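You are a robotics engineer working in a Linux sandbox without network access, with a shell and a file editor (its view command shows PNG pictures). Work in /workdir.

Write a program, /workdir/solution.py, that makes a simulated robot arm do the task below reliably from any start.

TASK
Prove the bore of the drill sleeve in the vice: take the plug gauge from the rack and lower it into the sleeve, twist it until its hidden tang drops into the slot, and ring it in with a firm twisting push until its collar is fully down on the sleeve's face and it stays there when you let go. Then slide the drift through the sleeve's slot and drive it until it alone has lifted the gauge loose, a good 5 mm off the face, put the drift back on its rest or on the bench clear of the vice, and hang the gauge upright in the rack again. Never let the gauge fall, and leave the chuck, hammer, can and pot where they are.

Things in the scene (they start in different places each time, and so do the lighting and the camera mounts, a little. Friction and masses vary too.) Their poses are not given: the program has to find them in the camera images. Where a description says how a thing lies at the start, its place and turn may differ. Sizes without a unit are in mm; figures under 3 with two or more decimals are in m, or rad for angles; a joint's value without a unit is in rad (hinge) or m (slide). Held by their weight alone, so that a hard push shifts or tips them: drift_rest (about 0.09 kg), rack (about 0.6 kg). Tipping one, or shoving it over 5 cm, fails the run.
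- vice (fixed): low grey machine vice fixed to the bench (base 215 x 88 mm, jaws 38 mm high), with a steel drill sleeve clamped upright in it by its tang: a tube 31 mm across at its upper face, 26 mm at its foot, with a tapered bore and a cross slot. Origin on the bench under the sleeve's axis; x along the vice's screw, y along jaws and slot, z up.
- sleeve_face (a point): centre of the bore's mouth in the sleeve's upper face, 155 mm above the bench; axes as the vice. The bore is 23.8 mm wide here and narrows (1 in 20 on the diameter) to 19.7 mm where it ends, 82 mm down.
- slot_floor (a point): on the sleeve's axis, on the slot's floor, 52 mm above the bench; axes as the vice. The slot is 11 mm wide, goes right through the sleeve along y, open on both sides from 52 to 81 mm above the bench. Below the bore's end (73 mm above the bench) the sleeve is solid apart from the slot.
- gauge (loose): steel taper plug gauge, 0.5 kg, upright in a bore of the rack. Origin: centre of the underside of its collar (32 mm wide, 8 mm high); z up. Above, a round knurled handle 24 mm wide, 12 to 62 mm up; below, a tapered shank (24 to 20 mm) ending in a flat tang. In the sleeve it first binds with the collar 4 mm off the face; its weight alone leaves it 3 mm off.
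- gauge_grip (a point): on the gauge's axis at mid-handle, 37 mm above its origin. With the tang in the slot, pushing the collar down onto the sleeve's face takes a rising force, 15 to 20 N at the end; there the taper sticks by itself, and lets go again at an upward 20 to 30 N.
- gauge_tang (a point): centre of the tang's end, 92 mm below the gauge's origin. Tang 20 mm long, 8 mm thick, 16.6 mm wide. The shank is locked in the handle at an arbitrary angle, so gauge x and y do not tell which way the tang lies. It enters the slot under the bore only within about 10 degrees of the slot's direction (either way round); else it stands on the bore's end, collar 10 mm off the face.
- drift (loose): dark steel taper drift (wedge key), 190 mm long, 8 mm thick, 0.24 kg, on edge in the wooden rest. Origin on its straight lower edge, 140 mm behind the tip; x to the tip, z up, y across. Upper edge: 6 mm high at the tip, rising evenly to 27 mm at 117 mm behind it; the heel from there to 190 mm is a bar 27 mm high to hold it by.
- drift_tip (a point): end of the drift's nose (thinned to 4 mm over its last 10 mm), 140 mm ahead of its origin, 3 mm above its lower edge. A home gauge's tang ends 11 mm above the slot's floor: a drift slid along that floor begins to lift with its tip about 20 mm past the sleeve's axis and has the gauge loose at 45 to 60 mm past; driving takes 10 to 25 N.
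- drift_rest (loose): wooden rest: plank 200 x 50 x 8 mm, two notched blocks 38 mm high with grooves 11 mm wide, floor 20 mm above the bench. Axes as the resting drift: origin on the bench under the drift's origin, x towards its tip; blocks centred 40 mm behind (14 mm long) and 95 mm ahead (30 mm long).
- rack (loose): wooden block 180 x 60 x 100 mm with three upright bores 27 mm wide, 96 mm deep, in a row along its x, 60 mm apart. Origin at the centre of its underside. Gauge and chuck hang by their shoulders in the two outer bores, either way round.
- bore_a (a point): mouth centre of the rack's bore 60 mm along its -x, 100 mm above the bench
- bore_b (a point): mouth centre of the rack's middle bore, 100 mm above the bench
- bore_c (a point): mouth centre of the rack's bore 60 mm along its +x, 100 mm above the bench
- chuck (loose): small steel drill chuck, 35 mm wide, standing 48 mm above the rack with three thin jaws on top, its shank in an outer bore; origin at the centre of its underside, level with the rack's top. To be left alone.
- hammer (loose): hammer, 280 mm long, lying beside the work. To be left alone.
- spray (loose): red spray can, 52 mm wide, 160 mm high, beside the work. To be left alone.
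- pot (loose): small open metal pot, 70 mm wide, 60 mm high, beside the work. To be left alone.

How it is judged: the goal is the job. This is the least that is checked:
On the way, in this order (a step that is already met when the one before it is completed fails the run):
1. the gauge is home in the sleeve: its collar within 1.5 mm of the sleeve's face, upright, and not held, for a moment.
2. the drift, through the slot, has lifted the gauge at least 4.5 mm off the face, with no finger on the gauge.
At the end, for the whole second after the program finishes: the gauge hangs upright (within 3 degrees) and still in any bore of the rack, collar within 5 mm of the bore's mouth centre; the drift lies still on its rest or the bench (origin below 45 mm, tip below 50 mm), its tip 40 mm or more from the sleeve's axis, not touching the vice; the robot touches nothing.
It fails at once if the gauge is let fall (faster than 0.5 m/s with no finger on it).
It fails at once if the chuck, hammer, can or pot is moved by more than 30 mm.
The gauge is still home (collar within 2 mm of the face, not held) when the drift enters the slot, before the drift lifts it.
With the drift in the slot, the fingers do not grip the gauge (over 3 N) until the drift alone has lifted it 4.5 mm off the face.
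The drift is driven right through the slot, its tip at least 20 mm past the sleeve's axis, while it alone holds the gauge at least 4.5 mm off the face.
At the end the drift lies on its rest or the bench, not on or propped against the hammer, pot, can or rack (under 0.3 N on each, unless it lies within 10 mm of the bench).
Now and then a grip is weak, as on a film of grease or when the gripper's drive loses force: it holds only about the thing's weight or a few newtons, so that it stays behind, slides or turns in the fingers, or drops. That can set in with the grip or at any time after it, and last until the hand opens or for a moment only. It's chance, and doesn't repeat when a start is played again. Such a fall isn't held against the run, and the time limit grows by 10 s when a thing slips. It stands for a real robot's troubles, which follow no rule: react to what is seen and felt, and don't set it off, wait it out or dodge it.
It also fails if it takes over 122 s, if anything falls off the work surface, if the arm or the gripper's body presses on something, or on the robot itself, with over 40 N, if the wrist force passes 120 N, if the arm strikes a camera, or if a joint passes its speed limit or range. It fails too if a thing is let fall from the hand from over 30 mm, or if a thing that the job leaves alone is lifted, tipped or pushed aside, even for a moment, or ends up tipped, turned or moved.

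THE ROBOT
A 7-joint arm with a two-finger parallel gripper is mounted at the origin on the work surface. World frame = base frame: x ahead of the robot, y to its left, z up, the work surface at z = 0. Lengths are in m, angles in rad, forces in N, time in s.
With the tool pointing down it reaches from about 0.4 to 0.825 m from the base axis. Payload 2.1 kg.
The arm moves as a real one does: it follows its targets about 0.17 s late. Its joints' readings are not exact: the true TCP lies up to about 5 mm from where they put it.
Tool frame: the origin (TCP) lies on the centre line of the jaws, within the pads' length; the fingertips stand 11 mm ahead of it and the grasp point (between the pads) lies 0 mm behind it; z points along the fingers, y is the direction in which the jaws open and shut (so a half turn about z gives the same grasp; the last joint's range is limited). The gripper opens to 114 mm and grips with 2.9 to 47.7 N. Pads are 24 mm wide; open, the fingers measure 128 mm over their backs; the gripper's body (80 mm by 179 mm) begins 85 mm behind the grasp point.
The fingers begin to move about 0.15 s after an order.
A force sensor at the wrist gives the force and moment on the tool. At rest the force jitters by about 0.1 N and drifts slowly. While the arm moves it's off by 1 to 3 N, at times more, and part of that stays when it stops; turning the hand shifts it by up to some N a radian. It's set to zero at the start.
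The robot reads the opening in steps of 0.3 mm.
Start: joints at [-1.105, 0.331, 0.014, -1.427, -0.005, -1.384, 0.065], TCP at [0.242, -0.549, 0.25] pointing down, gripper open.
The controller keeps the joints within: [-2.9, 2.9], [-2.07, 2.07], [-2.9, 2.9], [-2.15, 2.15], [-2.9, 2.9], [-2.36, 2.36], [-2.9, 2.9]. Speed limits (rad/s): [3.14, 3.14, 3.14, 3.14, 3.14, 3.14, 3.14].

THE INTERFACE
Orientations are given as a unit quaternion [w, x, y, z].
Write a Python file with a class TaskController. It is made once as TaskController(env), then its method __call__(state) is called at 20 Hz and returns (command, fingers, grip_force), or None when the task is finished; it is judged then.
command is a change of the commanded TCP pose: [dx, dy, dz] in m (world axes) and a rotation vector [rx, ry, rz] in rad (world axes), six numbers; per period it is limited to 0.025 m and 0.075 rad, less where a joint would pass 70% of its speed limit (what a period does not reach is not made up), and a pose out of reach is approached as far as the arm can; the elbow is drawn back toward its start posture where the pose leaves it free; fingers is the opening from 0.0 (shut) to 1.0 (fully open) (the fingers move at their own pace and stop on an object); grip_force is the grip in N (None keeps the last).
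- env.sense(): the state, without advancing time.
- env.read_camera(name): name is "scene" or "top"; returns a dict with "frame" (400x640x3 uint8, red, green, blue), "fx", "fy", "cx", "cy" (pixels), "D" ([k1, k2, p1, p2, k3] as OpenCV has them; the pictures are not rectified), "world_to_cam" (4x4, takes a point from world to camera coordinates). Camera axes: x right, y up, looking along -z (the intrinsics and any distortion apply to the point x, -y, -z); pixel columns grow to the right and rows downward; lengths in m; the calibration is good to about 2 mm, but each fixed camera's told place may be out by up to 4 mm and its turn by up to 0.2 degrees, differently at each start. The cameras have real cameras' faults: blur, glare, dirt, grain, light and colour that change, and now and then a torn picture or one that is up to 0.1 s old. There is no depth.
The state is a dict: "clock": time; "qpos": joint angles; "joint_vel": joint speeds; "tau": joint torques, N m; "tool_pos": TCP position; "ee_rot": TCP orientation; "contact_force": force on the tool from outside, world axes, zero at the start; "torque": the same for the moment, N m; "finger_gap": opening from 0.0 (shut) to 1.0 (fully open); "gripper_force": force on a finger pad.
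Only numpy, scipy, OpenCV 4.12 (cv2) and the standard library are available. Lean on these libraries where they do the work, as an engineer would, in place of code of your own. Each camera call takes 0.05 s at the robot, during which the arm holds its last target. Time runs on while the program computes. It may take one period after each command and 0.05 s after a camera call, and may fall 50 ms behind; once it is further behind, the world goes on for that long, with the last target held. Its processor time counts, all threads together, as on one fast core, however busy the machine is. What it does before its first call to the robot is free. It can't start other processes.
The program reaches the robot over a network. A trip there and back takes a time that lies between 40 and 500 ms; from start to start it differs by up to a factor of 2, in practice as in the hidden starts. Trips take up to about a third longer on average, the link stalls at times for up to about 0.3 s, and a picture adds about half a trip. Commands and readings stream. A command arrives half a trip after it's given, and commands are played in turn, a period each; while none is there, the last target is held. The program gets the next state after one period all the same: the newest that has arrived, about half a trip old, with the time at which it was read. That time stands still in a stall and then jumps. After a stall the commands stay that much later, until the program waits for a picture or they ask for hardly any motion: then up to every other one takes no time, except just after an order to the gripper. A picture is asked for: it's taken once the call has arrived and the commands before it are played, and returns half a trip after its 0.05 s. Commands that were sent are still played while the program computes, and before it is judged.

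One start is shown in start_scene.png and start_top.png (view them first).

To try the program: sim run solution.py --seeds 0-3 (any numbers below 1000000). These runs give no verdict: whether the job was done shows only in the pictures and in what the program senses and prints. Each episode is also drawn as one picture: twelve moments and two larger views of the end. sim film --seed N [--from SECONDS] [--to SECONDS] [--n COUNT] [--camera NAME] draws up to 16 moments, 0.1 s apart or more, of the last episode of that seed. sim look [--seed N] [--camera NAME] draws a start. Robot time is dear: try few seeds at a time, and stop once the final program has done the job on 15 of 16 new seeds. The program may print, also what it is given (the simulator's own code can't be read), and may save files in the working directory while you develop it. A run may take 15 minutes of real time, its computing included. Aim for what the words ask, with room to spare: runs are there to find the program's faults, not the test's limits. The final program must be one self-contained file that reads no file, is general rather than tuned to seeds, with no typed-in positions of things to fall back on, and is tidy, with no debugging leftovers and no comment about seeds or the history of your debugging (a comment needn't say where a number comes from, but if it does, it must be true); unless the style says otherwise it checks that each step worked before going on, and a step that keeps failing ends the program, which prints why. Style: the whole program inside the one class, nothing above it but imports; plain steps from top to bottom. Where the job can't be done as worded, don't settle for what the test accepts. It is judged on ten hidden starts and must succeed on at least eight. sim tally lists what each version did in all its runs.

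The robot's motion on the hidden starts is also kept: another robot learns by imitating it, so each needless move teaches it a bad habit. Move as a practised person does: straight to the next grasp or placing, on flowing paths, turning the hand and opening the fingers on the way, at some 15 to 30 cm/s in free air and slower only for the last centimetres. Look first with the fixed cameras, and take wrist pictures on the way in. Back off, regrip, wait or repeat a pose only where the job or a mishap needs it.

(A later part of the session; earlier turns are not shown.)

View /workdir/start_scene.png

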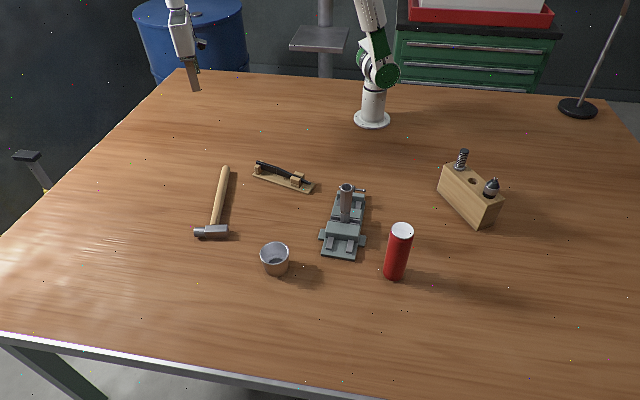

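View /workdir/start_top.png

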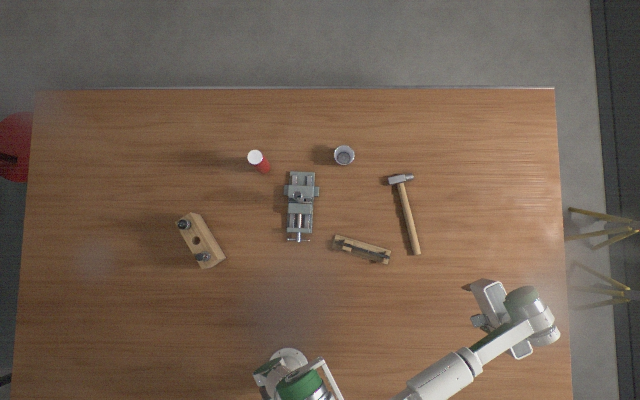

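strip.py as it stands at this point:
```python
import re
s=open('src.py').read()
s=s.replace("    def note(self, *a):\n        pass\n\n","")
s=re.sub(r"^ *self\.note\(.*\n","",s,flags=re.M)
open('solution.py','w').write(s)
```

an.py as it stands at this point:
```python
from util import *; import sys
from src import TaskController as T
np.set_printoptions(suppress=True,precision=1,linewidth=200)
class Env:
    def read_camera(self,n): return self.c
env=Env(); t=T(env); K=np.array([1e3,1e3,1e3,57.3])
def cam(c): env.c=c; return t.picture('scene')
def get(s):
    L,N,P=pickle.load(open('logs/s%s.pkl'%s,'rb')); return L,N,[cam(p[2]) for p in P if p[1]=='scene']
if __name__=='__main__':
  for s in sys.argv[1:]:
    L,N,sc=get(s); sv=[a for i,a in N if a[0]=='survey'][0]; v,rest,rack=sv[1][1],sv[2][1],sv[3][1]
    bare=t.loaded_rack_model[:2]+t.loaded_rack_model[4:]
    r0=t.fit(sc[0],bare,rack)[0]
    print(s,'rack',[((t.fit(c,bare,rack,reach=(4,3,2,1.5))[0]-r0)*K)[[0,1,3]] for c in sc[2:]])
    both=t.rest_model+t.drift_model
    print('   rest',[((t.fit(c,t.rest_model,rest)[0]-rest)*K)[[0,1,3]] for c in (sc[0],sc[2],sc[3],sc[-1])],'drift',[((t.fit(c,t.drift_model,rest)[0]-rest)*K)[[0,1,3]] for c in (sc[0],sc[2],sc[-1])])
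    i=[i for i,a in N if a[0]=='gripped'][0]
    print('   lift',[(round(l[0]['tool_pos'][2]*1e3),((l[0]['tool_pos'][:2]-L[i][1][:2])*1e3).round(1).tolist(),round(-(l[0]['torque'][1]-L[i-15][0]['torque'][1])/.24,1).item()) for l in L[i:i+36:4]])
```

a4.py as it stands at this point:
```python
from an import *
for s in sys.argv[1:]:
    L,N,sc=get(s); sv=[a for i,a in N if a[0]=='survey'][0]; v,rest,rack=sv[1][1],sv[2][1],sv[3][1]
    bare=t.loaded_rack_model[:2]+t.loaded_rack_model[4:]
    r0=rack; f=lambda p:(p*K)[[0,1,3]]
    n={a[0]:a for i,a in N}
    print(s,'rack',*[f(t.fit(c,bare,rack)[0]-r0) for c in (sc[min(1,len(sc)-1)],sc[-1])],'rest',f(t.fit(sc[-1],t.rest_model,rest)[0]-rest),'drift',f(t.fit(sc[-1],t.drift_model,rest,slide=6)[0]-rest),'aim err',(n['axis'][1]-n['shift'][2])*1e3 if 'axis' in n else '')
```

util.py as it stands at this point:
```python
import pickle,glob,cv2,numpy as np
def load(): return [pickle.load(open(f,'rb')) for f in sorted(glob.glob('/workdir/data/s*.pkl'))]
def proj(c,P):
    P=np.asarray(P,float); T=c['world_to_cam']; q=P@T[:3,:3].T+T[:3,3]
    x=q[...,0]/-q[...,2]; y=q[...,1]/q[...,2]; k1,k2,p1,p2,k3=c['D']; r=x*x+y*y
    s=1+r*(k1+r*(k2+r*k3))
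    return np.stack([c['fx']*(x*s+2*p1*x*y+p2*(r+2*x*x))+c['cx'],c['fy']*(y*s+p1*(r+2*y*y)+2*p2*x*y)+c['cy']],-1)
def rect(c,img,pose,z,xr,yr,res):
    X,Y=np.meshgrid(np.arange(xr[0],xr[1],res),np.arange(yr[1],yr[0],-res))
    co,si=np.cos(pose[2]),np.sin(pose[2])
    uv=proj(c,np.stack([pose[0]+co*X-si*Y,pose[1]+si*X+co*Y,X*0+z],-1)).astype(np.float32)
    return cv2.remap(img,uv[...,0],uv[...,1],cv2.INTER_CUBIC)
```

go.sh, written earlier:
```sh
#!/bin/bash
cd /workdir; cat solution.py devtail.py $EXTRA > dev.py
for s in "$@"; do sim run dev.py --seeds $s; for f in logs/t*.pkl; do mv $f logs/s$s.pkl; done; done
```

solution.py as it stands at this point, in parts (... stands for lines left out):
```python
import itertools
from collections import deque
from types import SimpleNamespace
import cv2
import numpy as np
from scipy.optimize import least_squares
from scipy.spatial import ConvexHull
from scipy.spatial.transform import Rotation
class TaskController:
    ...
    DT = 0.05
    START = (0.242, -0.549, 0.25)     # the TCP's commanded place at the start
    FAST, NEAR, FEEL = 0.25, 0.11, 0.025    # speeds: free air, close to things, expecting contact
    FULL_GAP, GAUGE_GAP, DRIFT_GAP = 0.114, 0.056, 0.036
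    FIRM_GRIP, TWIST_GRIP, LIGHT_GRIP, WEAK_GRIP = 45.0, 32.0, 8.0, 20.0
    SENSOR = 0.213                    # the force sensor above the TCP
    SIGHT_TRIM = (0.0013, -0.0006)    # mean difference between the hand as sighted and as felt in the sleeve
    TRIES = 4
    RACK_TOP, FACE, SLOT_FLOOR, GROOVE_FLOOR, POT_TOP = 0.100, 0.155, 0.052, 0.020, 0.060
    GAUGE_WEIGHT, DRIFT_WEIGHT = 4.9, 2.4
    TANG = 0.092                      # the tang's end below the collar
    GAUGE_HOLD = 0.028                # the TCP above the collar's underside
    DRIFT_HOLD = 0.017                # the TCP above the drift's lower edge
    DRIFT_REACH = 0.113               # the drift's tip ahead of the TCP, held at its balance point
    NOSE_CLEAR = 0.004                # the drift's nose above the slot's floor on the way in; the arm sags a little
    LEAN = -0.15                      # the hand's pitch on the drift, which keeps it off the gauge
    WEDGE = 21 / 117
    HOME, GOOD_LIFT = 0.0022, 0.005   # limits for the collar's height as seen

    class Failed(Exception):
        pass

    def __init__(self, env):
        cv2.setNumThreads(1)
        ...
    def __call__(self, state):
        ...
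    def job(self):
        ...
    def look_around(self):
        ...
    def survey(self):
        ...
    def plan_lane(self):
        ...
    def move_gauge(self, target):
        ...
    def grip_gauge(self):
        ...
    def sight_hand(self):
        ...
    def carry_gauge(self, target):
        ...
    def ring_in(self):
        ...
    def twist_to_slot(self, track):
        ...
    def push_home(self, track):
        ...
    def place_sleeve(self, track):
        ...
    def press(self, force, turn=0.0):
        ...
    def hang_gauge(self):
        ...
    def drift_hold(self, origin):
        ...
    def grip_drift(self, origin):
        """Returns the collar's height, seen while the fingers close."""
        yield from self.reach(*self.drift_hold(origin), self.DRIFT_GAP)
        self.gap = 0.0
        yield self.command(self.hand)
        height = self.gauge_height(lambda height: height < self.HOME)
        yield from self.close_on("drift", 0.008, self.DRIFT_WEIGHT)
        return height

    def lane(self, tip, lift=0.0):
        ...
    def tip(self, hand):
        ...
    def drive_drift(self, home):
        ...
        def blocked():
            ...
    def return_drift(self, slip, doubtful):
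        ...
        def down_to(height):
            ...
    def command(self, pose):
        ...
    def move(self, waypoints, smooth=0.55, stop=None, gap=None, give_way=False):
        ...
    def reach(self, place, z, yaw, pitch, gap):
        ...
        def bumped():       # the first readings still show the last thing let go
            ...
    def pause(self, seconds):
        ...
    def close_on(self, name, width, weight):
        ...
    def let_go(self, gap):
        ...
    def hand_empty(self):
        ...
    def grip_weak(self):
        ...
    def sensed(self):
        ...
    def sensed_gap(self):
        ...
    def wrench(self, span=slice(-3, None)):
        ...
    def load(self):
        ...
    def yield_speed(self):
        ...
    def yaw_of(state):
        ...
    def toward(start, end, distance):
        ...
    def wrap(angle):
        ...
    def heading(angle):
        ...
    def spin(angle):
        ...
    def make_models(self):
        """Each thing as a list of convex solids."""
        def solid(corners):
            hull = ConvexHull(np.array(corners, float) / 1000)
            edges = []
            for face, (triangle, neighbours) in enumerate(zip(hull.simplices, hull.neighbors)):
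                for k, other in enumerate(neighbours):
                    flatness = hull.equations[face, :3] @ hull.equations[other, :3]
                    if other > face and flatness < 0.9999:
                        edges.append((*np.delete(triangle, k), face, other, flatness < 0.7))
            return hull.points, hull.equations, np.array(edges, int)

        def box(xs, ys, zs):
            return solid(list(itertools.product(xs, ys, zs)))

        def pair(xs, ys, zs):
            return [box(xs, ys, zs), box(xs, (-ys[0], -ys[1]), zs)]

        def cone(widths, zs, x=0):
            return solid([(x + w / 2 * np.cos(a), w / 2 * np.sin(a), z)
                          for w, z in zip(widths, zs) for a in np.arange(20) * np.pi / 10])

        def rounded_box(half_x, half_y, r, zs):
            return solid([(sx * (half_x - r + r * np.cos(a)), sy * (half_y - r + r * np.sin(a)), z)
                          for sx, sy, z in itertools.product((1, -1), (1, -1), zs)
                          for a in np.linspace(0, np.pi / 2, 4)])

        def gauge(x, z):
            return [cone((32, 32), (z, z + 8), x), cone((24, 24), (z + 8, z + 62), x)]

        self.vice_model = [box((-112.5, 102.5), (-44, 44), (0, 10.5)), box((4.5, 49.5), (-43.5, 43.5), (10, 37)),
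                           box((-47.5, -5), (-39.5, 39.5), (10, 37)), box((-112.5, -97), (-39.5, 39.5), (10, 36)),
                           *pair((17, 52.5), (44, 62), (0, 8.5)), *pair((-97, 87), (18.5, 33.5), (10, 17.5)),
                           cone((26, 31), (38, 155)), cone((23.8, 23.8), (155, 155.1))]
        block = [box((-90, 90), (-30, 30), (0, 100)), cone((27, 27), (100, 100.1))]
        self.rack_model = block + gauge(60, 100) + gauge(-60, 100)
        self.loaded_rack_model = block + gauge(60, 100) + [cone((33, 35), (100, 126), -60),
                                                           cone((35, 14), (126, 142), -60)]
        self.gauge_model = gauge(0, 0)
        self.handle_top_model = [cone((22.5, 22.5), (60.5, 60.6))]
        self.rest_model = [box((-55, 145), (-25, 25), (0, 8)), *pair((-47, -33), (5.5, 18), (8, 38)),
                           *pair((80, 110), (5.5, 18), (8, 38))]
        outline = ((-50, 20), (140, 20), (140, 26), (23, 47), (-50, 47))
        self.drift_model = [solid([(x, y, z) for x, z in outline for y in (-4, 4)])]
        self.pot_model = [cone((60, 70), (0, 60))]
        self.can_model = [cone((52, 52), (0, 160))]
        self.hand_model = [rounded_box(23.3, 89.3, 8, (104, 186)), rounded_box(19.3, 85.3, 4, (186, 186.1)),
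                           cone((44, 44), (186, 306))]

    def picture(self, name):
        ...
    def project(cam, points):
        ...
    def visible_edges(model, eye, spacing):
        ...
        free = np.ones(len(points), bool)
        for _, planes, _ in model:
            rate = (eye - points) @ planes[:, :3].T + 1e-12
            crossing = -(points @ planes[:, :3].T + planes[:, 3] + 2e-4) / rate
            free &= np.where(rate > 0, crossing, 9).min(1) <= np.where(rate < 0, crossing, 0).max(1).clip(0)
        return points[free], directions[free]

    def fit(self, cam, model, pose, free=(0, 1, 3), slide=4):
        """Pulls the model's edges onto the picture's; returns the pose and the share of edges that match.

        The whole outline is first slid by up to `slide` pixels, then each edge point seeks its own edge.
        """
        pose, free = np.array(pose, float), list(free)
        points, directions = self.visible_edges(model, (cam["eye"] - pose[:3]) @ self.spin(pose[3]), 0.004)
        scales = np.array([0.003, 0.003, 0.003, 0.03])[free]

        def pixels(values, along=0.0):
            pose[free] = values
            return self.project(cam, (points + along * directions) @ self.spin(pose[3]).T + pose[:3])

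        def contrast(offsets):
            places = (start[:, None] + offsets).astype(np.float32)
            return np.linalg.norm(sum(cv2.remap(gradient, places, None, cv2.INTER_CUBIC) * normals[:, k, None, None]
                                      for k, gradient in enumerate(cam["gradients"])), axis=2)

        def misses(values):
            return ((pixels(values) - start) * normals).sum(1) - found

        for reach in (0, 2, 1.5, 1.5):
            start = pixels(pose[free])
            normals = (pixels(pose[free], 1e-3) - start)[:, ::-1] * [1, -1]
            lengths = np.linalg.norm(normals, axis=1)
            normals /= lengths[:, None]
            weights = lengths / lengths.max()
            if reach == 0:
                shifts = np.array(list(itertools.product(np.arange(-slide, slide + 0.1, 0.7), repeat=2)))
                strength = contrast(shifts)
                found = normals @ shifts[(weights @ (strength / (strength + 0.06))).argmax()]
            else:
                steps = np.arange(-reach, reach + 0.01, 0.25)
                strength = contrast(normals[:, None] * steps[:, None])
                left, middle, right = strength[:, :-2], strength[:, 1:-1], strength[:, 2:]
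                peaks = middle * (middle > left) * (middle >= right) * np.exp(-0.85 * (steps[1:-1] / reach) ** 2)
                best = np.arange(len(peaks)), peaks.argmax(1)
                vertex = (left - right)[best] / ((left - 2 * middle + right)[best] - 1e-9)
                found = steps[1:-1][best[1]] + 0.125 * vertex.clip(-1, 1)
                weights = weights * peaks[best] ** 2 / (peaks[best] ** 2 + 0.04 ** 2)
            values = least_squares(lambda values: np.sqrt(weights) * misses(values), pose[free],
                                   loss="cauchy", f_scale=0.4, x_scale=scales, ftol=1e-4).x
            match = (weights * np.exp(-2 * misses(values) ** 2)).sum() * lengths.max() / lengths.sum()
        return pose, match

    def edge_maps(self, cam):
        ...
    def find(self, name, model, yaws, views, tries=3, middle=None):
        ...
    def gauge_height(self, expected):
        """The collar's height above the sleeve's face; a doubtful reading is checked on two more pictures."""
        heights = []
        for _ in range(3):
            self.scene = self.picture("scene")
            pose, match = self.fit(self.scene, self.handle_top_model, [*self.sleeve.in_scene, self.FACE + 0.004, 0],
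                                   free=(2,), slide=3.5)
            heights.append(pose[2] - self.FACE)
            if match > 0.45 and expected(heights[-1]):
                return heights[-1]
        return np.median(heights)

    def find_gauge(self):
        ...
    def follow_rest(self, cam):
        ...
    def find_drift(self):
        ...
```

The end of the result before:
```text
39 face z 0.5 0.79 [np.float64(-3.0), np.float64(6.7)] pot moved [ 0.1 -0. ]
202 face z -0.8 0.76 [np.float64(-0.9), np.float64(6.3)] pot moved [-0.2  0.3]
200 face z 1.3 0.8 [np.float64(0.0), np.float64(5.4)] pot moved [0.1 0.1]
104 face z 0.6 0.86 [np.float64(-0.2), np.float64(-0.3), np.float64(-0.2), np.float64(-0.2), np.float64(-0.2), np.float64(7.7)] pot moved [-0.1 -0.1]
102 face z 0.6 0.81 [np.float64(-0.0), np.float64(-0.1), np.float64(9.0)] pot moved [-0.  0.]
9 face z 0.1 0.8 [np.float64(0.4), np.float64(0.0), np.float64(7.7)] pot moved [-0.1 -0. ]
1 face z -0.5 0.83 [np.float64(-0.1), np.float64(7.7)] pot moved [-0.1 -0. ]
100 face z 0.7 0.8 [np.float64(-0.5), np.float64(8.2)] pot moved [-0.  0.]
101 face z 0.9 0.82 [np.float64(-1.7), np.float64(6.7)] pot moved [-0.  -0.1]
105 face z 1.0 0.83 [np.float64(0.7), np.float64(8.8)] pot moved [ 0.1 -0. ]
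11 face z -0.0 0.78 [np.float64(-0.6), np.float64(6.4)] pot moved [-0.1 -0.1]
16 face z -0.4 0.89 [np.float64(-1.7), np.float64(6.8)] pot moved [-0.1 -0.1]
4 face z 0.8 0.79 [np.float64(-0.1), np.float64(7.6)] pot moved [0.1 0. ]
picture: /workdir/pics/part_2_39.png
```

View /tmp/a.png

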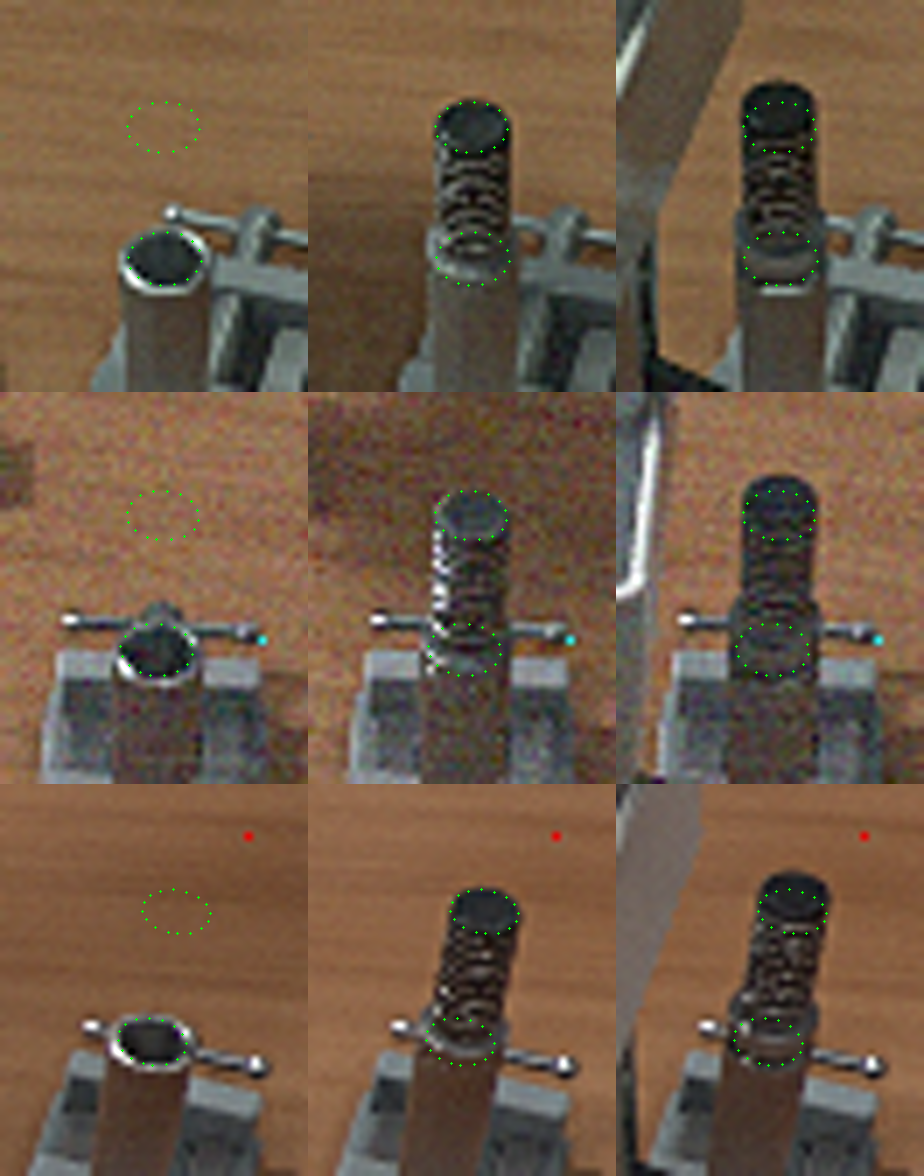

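```bash
cd /workdir && python3 - <<'E'
s=open('src.py').read()
s=s.replace('''self.DRIFT_WEIGHT)
        return height
''','''self.DRIFT_WEIGHT)
        return max(height, 0.0)
''')
open('src.py','w').write(s)
E
python3 strip.py; sim run solution.py --seeds 300-303
```

View /workdir/pics/part_2_39.png

```text
seed 300: ran (48.13 s, 1.9 s of it while the program computed)
  peaks (forces smoothed over 0.04 s; joint_speed as a share of its limit): {'wrist_N': 40.18, 'joint_speed': 0.54}
  printed:
    Done: the gauge was rung home, lifted 8.0 mm by the drift and hung up again.
seed 301: ran (52.01 s, 1.74 s of it while the program computed)
  peaks (forces smoothed over 0.04 s; joint_speed as a share of its limit): {'wrist_N': 34.61, 'joint_speed': 0.44}
  printed:
    Done: the gauge was rung home, lifted 7.5 mm by the drift and hung up again.
seed 302: ran (48.03 s, 2.04 s of it while the program computed)
  peaks (forces smoothed over 0.04 s; joint_speed as a share of its limit): {'wrist_N': 36.79, 'joint_speed': 0.56}
  printed:
    Done: the gauge was rung home, lifted 7.8 mm by the drift and hung up again.
seed 303: ran (47.98 s, 2.08 s of it while the program computed)
  peaks (forces smoothed over 0.04 s; joint_speed as a share of its limit): {'wrist_N': 39.5, 'joint_speed': 0.61}
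  printed:
    Done: the gauge was rung home, lifted 8.3 mm by the drift and hung up again.
seed 300 drawn, picture: /workdir/pics/film_98_300.png
seed 301 drawn, picture: /workdir/pics/film_98_301.png
seed 302 drawn, picture: /workdir/pics/film_98_302.png
seed 303 drawn, picture: /workdir/pics/film_98_303.png
4 run
```

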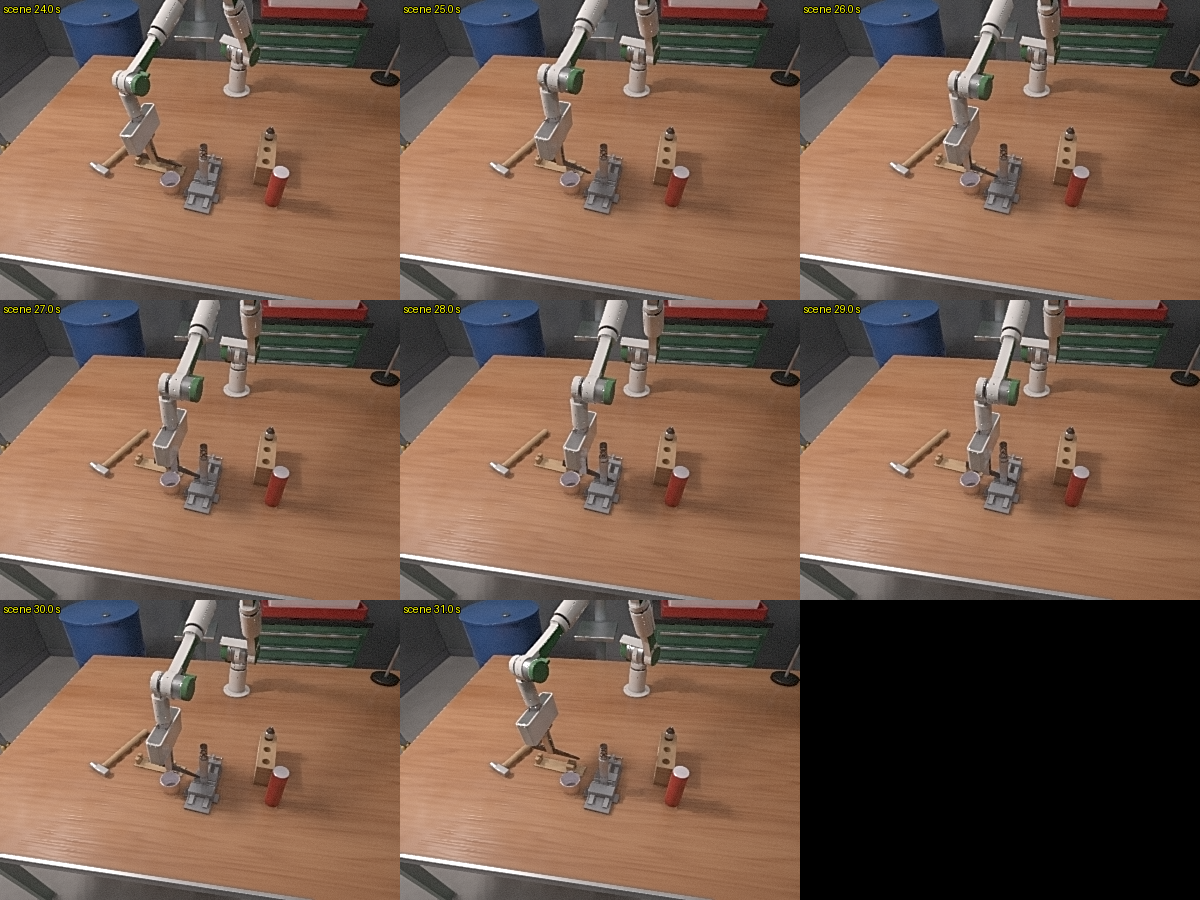

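```bash
cd /workdir && cat > ends.py <<'E'
import cv2,sys,glob,os,numpy as np
rows=[]
for s in sys.argv[1:]:
    im=cv2.imread(max(glob.glob(f'pics/film_*_{s}.png'),key=os.path.getmtime))
    first=cv2.resize(im[0:225,0:300],(600,450),interpolation=cv2.INTER_CUBIC)
    rows.append(np.hstack([first[110:400],im[675+110:675+400,600:],im[675+60:675+350,:600]]))
cv2.imwrite('/tmp/e.png',np.vstack(rows))
E
sim run solution.py --seeds 304-307; python3 ends.py 300 301 302 303
```

View /tmp/e.png

```text
seed 304: ran (48.35 s, 1.97 s of it while the program computed)
  peaks (forces smoothed over 0.04 s; joint_speed as a share of its limit): {'wrist_N': 36.74, 'joint_speed': 0.49}
  printed:
    Done: the gauge was rung home, lifted 6.4 mm by the drift and hung up again.
seed 305: ran (49.77 s, 2.61 s of it while the program computed)
  peaks (forces smoothed over 0.04 s; joint_speed as a share of its limit): {'wrist_N': 35.88, 'joint_speed': 0.49}
  printed:
    Done: the gauge was rung home, lifted 5.3 mm by the drift and hung up again.
seed 306: ran (53.71 s, 1.97 s of it while the program computed)
  peaks (forces smoothed over 0.04 s; joint_speed as a share of its limit): {'wrist_N': 50.09, 'joint_speed': 0.45}
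  printed:
    The gauge slipped from the fingers; looking for it.
    Done: the gauge was rung home, lifted 5.6 mm by the drift and hung up again.
seed 307: ran (46.11 s, 1.71 s of it while the program computed)
  peaks (forces smoothed over 0.04 s; joint_speed as a share of its limit): {'wrist_N': 33.88, 'joint_speed': 0.51}
  printed:
    Done: the gauge was rung home, lifted 5.7 mm by the drift and hung up again.
seed 304 drawn, picture: /workdir/pics/film_102_304.png
seed 305 drawn, picture: /workdir/pics/film_102_305.png
seed 306 drawn, picture: /workdir/pics/film_102_306.png
seed 307 drawn, picture: /workdir/pics/film_102_307.png
4 run
```

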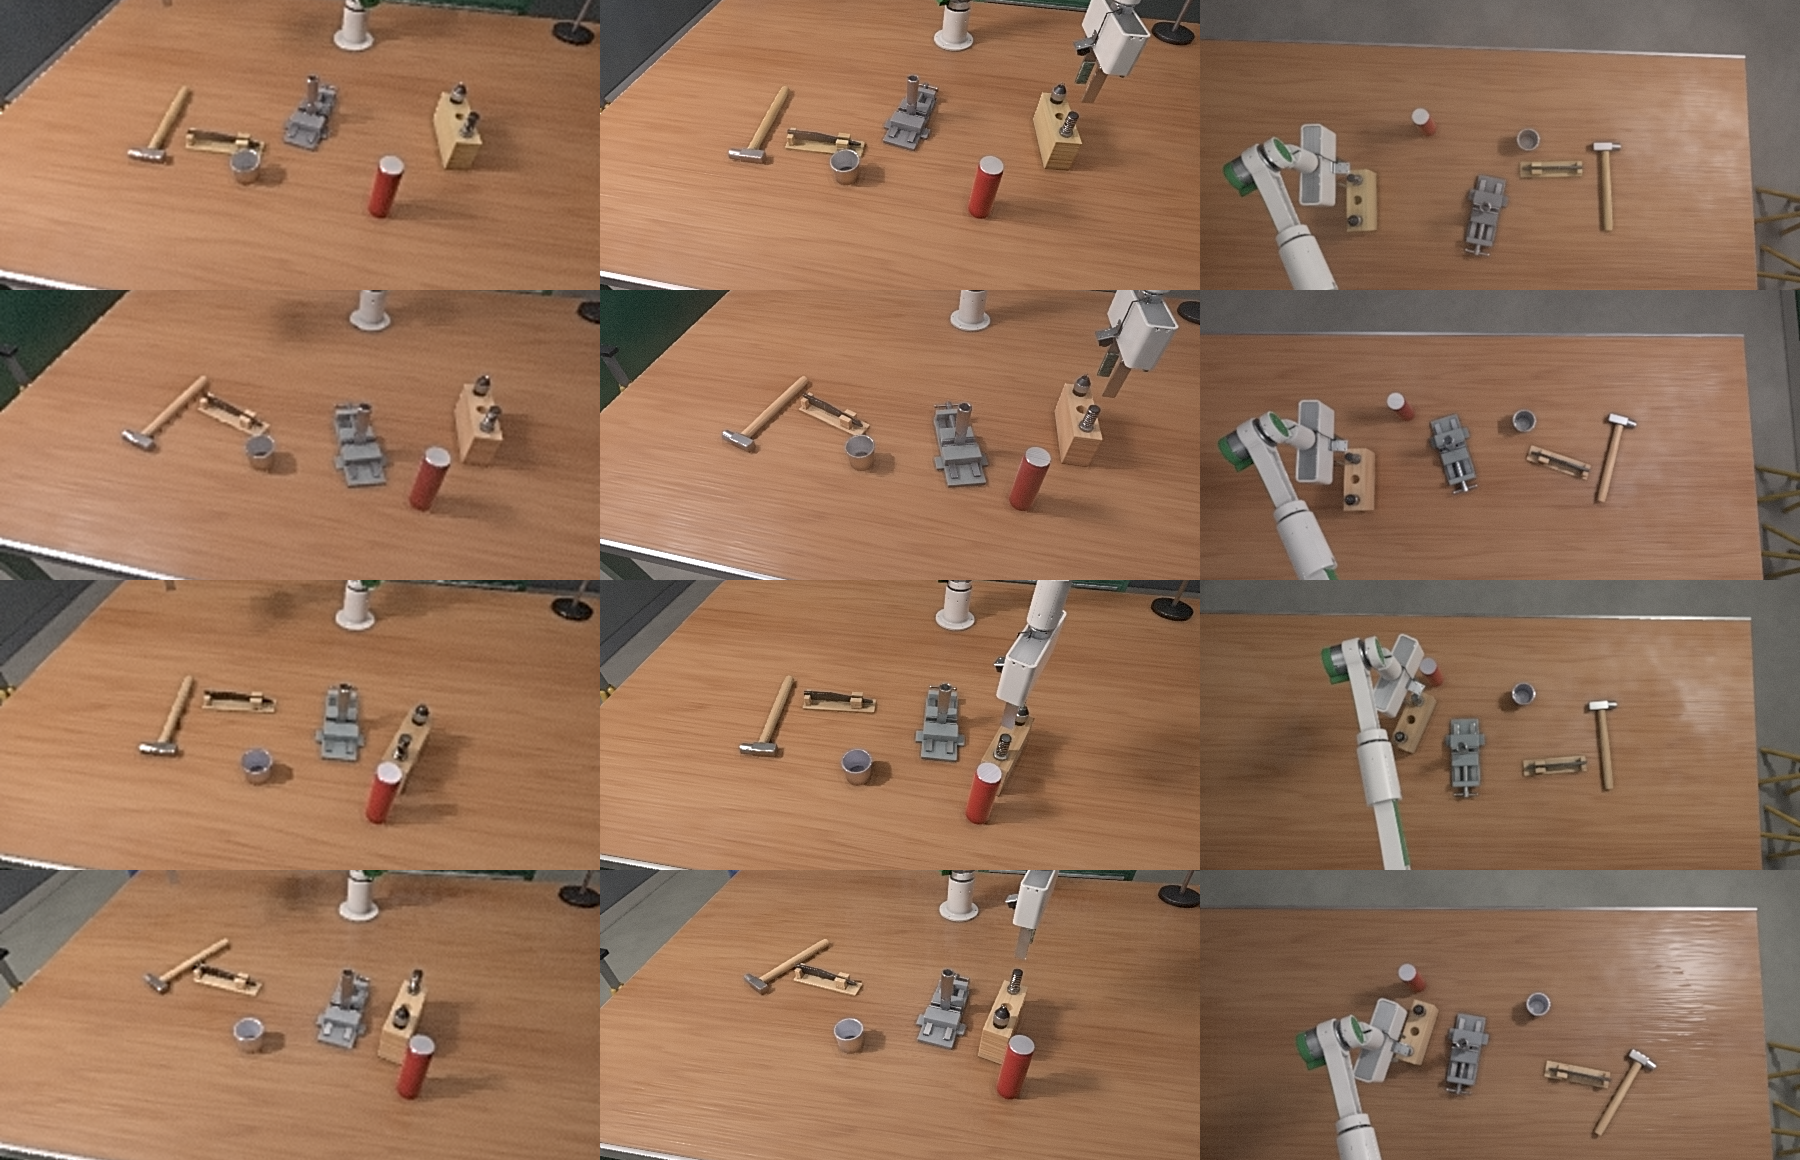

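```bash
cd /workdir && cp pics/film_102_306.png /tmp/f306.png; ./go.sh 305 307 | grep -E "seed|height|lift|home"; cat > a9.py <<'E'
from an import *
ims=[]
for s in sys.argv[1:]:
    L,N,sc=get(s); sv=[a for i,a in N if a[0]=='survey'][0]; v=sv[1][1]
    hs=[round(float(a[1])*1e3,1) for i,a in N if a[0]=='height']; out=[];row=[]
    for c in sc[1:1+len(hs)]:
        z=np.arange(.19,.24,.00025); y=np.arange(-.02,.02,.00025)
        P=np.stack(np.broadcast_arrays(v[0],v[1]+y[None],z[::-1,None]),-1)
        im=cv2.remap(c['frame'],proj(c,P).astype(np.float32),None,cv2.INTER_CUBIC); row.append(im[...,::-1])
        g=im[:,60:100].astype(float).sum(2).mean(1); top=g[:8].mean(); k=np.argmax(g<(top+g[:110].min())/2); out.append(round(z[::-1][k]*1e3,1).item())
    print(s,hs,np.array(out)-out[0],out[0],[[round(float(x)*1e3,1) for x in a[2:]] for i,a in N if a[0]=='lift'])
    ims.append(np.vstack([row[0],row[-1]]))
cv2.imwrite('/tmp/a.png',np.hstack(ims))
E
python3 a9.py 305 307 200 202 39 104 102 9 100 105
```

View /tmp/a.png

View /tmp/f306.png

```text
seed 305: ran (49.97 s, 1.23 s of it while the program computed)
    19.0 home [ 0.4967 -0.0076  0.181 ] [-5.6266  4.0914 34.5489  0.4775  1.3076 -0.0353]
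    22.7 height 0.0005 0.7835
    29.4 height 0.0051 0.7017
    29.4 height 0.0052 0.7091
    29.4 height 0.0049 0.7054
    29.4 lift 0.0046 0.0695 0.069
    31.0 height 0.0076 0.6083
    31.0 lift 0.0071 0.0727 0.069
    Done: the gauge was rung home, lifted 7.1 mm by the drift and hung up again.
seed 305 drawn, picture: /workdir/pics/film_103_305.png
seed 307: ran (46.11 s, 1.21 s of it while the program computed)
    19.0 home [0.5684 0.0481 0.1814] [-10.6568   0.4543  36.7259   0.3812   1.8203   0.0486]
    22.2 height -0.0031 0.7996
    28.5 height 0.0053 0.726
    28.5 lift 0.0053 0.0699 0.069
    Done: the gauge was rung home, lifted 5.3 mm by the drift and hung up again.
seed 307 drawn, picture: /workdir/pics/film_104_307.png
305 [0.5, 5.1, 5.2, 4.9, 7.6] [0.  8.2 8.2 8.  8.7] 223.8 [[69.5, 69.0], [72.7, 69.0]]
307 [-3.1, 5.3] [0.  7.7] 223.8 [[69.9, 69.0]]
200 [0.0, 5.4] [0.  6.5] 225.3 [[62.1, 69.0]]
202 [-0.9, 6.3] [0. 7.] 225.3 [[45.9, 49.1]]
39 [-3.0, 6.7] [0.  7.7] 226.8 [[47.7, 49.1]]
104 [-0.2, -0.3, -0.2, -0.2, -0.2, 7.7] [0. 0. 0. 0. 0. 0.] 224.0 [[-41.5, 69.0], [70.0, 69.0]]
102 [-0.0, -0.1, 9.0] [0. 0. 0.] 224.0 [[69.4, 69.0]]
9 [0.4, 0.0, 7.7] [0. 0. 0.] 225.8 [[52.0, 53.7]]
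100 [-0.5, 8.2] [ 0.  -5.5] 230.8 [[66.8, 67.0]]
105 [0.7, 8.8] [0. 8.] 225.0 [[68.0, 67.0]]
```

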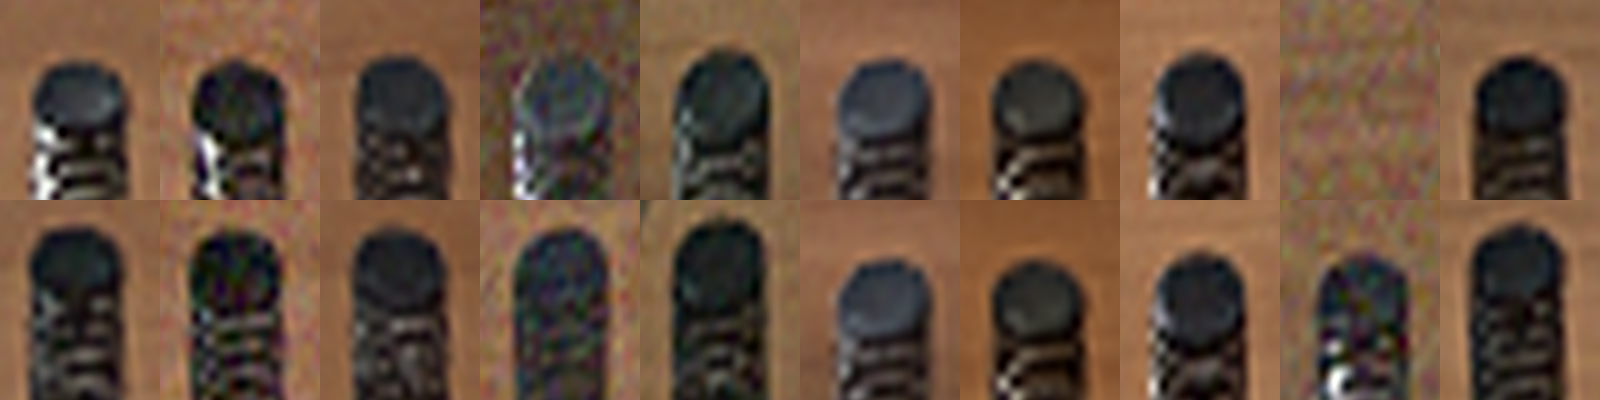

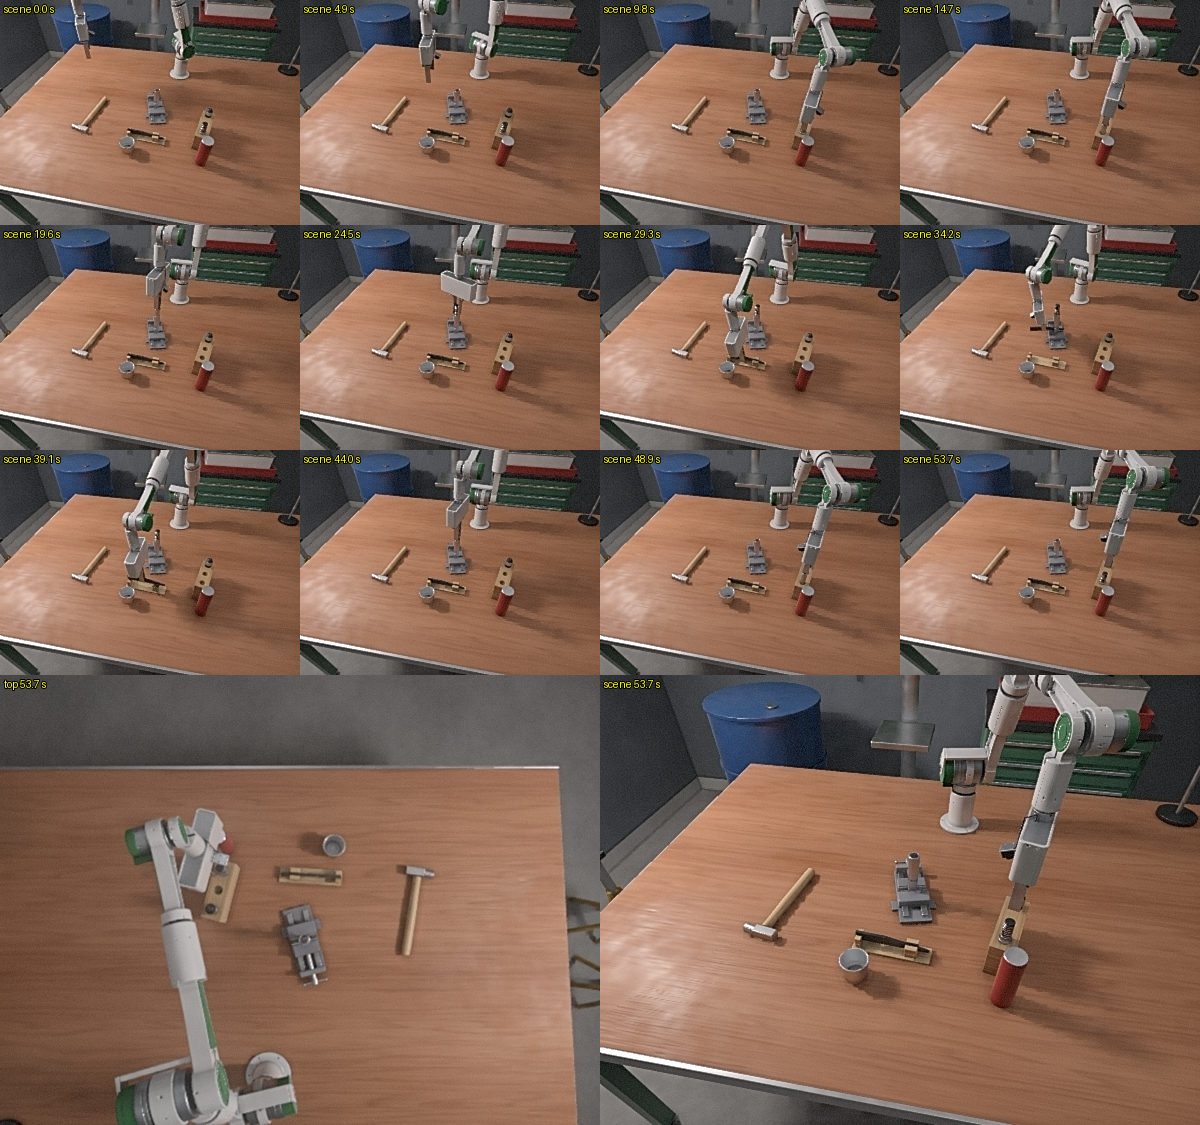

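```bash
cd /workdir && sim film --seed 306 --from 8.5 --to 17.5 --n 12; cat > a10.py <<'E'
from an import *
import glob
ve=T.visible_edges
def far(model,eye,sp):
    p,d=ve(model,eye,sp); k=p[:,:2]@eye[:2]<0; return p[k],d[k]
from scipy.spatial import ConvexHull
def disc(r,z):
    c,pl,e=t.handle_top_model[0]; c=c.copy(); c[:,:2]*=r/11.25; c[:,2]+=(z-60.5)/1e3; pl=pl.copy(); pl[:,3]=[-(c@n[:3]).max() for n in pl]; return [(c,pl,e)]
for f in sorted(glob.glob('logs/s*.pkl')):
    s=f[6:-4]; L,N,P=pickle.load(open(f,'rb'))
    try: sv=[a for i,a in N if a[0]=='survey'][0]; v=sv[1][1]
    except: continue
    idx=[i for i,a in N if a[0]=='height']; hs=[a[1]*1e3 for i,a in N if a[0]=='height']
    sc=[cam(p[2]) for p in P if p[1]=='scene' and p[0] in idx]
    t.visible_edges=far
    r=[t.fit(c,disc(11.5,61.5),[*v[:2],.159,0],free=(2,),slide=3.5) for c in sc]
    print(s,np.array(hs),np.array([(p[2]-.155)*1e3 for p,m in r]),[round(float(m),2) for p,m in r],[round(float(a[2])*1e3) for i,a in N if a[0]=='lift'])
E
python3 a10.py
```

```text
picture: /workdir/pics/part_3_306.png
1 [-0.1  7.7] [-2.4  5. ] [0.97, 0.82] [52]
100 [-0.5  8.2] [-1.3  7.2] [0.94, 0.96] [67]
101 [-1.7  6.7] [-2.3  6.3] [0.97, 0.96] [67]
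102 [-0.  -0.1  9. ] [-1.7 -1.7  7.1] [0.93, 0.92, 0.8] [69]
103 [-1.1  2.7  2.5  2.5  6.7 -0.3  5.9] [-2.7  3.   3.   3.   5.  -2.1  6.4] [0.94, 0.98, 0.97, 0.98, 0.97, 0.94, 0.94] [56, 68, 63]
104 [-0.2 -0.3 -0.2 -0.2 -0.2  7.7] [-1.8 -1.8 -1.9 -1.8 -1.7  6.5] [0.9, 0.9, 0.89, 0.9, 0.9, 0.88] [-41, 70]
105 [0.7 8.8] [-1.2  7.2] [0.92, 0.91] [68]
11 [-0.6  6.4] [-2.4  4.8] [0.96, 0.96] [68]
16 [-1.7  6.8] [-3.2  5.1] [0.96, 0.88] [67]
17 [-1.7  5.7] [-1.2  6.4] [0.93, 0.95] []
200 [0.  5.4] [-1.1  5.7] [0.92, 0.97] [62]
202 [-0.9  6.3] [-2.4  4.8] [0.88, 0.98] [46]
305 [0.5 5.1 5.2 4.9 7.6] [-1.1  7.   7.   6.9  7.3] [0.97, 0.86, 0.87, 0.88, 0.86] [69, 73]
307 [-3.1  5.3] [-2.5  5.4] [0.97, 0.79] [70]
39 [-3.   6.7] [-1.4  6.8] [0.95, 0.91] [48]
4 [-0.1  7.6] [-1.2  7.4] [0.92, 0.95] [68]
7 [-1.7  7.2] [-1.5  6.2] [0.97, 0.95] []
8 [-3.1  5.3] [-2.6  6.2] [0.9, 0.95] []
9 [0.4 0.  7.7] [-2.2 -2.2  6.3] [0.95, 0.94, 0.83] [52]
A [-1.   2.6  2.8  2.5 -0.7 -0.9 -1. ] [-2.6  2.9  3.   3.  -2.2 -2.5 -2.6] [0.92, 0.96, 0.97, 0.97, 0.92, 0.92, 0.93] [57]
A2 [-1.1  2.7  2.5  2.5  6.7 -0.3  5.9] [-2.7  3.   3.   3.   5.  -2.1  6.4] [0.94, 0.98, 0.97, 0.98, 0.97, 0.94, 0.94] [56, 68, 63]
B [-0.1 -0.2 -0.3 -0.3] [-1.8 -1.9 -1.8 -1.8] [0.9, 0.9, 0.91, 0.91] [19]
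C [-0.  -0.1  9. ] [-1.7 -1.7  7.1] [0.93, 0.92, 0.8] [69]
```

```bash
cd /workdir && python3 - <<'E'
s=open('src.py').read()
def rep(a,b):
    global s
    assert s.count(a)==1,a
    s=s.replace(a,b)
rep("return max(height, 0.0)","return height")
rep("0.0022, 0.005 ","0.0018, 0.005 ")
rep("(60.5, 60.6)","(60, 60.1)")
rep("free=(0, 1, 3), slide=4):","free=(0, 1, 3), slide=4, far_side=False):")
rep("""        points, directions = self.visible_edges(model, (cam["eye"] - pose[:3]) @ self.spin(pose[3]), 0.004)
""","""        eye = (cam["eye"] - pose[:3]) @ self.spin(pose[3])
        points, directions = self.visible_edges(model, eye, 0.004)
        if far_side:
            far = points[:, :2] @ eye[:2] < 0
            points, directions = points[far], directions[far]
""")
rep("""                                   free=(2,), slide=3.5)""","""                                   free=(2,), slide=3.5, far_side=True)     # the near rim is lost in the knurl""")
rep("match > 0.45 and expected","match > 0.6 and expected")
open('src.py','w').write(s)
E
cat > a11.py <<'E'
from an import *
import glob
for f in sorted(glob.glob('logs/s*.pkl')):
    s=f[6:-4]; L,N,P=pickle.load(open(f,'rb')); v=[a for i,a in N if a[0]=='survey'][0][1][1]
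    idx=[i for i,a in N if a[0]=='height']
    r=[t.fit(cam(p[2]),t.handle_top_model,[*v[:2],.159,0],free=(2,),slide=3.5,far_side=True) for p in P if p[1]=='scene' and p[0] in idx]
    print(s,np.array([(p[2]-.155)*1e3 for p,m in r]),round(min(m for p,m in r),2))
E
python3 a11.py
```

View /workdir/pics/part_3_306.png

```text
1 [-0.5  6.8] 0.84
100 [0.4 9. ] 0.95
101 [-0.5  8. ] 0.97
102 [0.1 0.  8.8] 0.8
103 [-0.9  4.8  4.8  4.8  6.7 -0.3  8.2] 0.95
104 [-0.  -0.1 -0.1 -0.  -0.   8.3] 0.89
105 [0.6 8.9] 0.92
11 [-0.5  6.7] 0.96
16 [-1.4  6.9] 0.89
17 [0.6 8.2] 0.93
200 [0.6 7.5] 0.94
202 [-0.6  6.6] 0.87
305 [0.6 8.8 8.7 8.6 9. ] 0.87
307 [-0.8  7.2] 0.8
39 [0.4 8.6] 0.93
4 [0.6 9.1] 0.94
7 [0.3 8. ] 0.95
8 [-0.8  7.9] 0.91
9 [-0.4 -0.4  8.1] 0.83
A [-0.9  4.7  4.8  4.8 -0.4 -0.7 -0.9] 0.93
A2 [-0.9  4.8  4.8  4.8  6.7 -0.3  8.2] 0.95
B [ 0.  -0.1 -0.1 -0.1] 0.91
C [0.1 0.  8.8] 0.8
```

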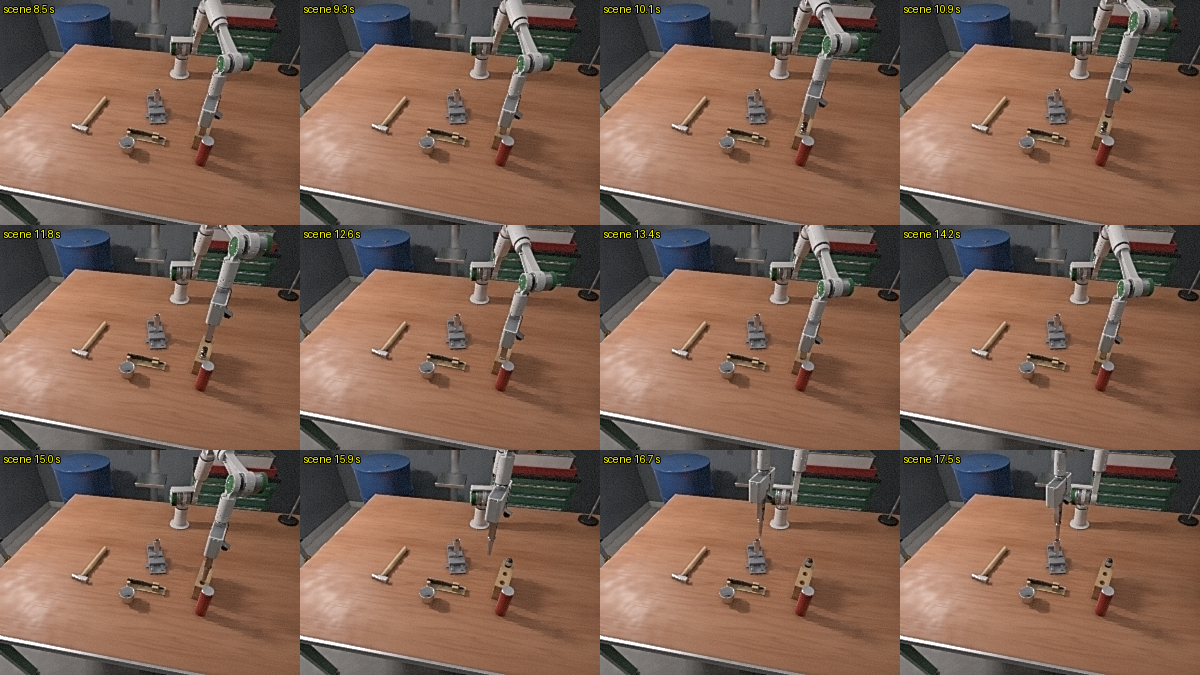

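```bash
cd /workdir && ./go.sh 306; python3 - <<'E'
import pickle,numpy as np
L,N,P=pickle.load(open('logs/s306.pkl','rb')); F=np.array([np.linalg.norm(l[0]['contact_force']) for l in L]); print(F.max(),L[F.argmax()][0]['clock'])
sv=[a for i,a in N if a[0]=='survey'][0]; print(sv[3].mean(0),sv[5])
E
python3 a4.py 306
cat > t11.py <<'E'
from util import *
from multiprocessing import Pool
from src import TaskController as T
D=load()
def run(s):
    d=D[s]
    class Env:
        def read_camera(self,n): return d[n][0]
    t=T(Env()); t.survey()
    q=(t.can[:2]-t.bore.xy)@t.spin(t.rack[3])[:2,:2]
    return round(np.linalg.norm(np.maximum(np.abs(q)-[.038,.012],0))*1e3-26), round(np.linalg.norm(t.can[:2]-t.vice[:2])*1e3)
with Pool(4) as p: r=np.array(p.map(run,range(len(D)))); print(np.sort(r,axis=0)[:6].T)
E
OMP_NUM_THREADS=1 OPENBLAS_NUM_THREADS=1 python3 t11.py
```

```text
seed 306: ran (48.13 s, 1.06 s of it while the program computed)
  peaks (forces smoothed over 0.04 s; joint_speed as a share of its limit): {'wrist_N': 48.71, 'joint_speed': 0.45}
  printed:
    6.4 sight 0.5696 [0.0005 0.0029 0.    ] [-0.0016  0.0012 -0.0013]
    6.4 shift [-0.0002 -0.0013] [ 0.4202 -0.1141]
    7.8 gripped [ 0.3459 -0.2136  4.7051 -0.0219 -0.0447 -0.0045] [ 0.0003 -0.0006 -0.0005]
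    11.3 hover [ 0.0074 -0.2175 -0.0433 -0.0568  0.0404 -0.006 ] [ 0.4216 -0.1124  0.3006] [ 0.4201 -0.1146  0.287  -1.8129  0.    ]
    15.1 stand [ 0.4194 -0.115   0.1909] [-2.5081  0.3068  6.6007  0.1958  0.7075 -0.0007]
    17.3 caught [ 0.4209 -0.1141  0.1847] 1.625
    18.6 home [ 0.4219 -0.1142  0.1806] [-11.011    5.1729  40.0854   0.7566   2.0881  -0.003 ]
    18.6 axis [ 0.4196 -0.1136] [-0.0008 -0.0008]
    22.3 height -0.0017 0.9293
    29.2 height 0.0073 0.9737
    29.2 lift 0.009 0.0688 0.069
    29.2 rest 0.7567 [-0.0033  0.0008  0.     -0.0055]
    34.3 driftdown False 0.0072 [-0.2552  0.4846  0.0598 -0.0734  0.0093 -0.0073]
    37.8 gripped [ 0.234  -0.1741  4.9446 -0.0049 -0.0135  0.0005] [-0.0004  0.0001 -0.0004]
    41.3 hover [ 0.5834 -0.3216 -0.1555  0.0094 -0.0329  0.0066] [0.6232 0.1263 0.2468] [0.6241 0.1275 0.232  1.3287 0.    ]
    44.8 hung [0.6242 0.1273 0.1322] [-0.0644 -0.1304  3.2106  0.0316  0.0249  0.0046]
    46.2 where [0.7587 0.2546]
    Done: the gauge was rung home, lifted 9.0 mm by the drift and hung up again.
seed 306 drawn, picture: /workdir/pics/film_105_306.png
1 run
48.99623317697414 18.9833
[0.56609102 0.1431374  0.         6.04112556] [ 0.71725179  0.13606727  0.         -1.10167315]
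306 rack [ 0.3 -0.1 -0. ] [0.2 0.1 0.4] rest [-3.7  0.9 -0.6] drift [-4.1 -0.5 -0.2] aim err [-0.6  0.5]
[[ 31  32  36  42  49  52]
 [105 119 119 120 123 125]]
```

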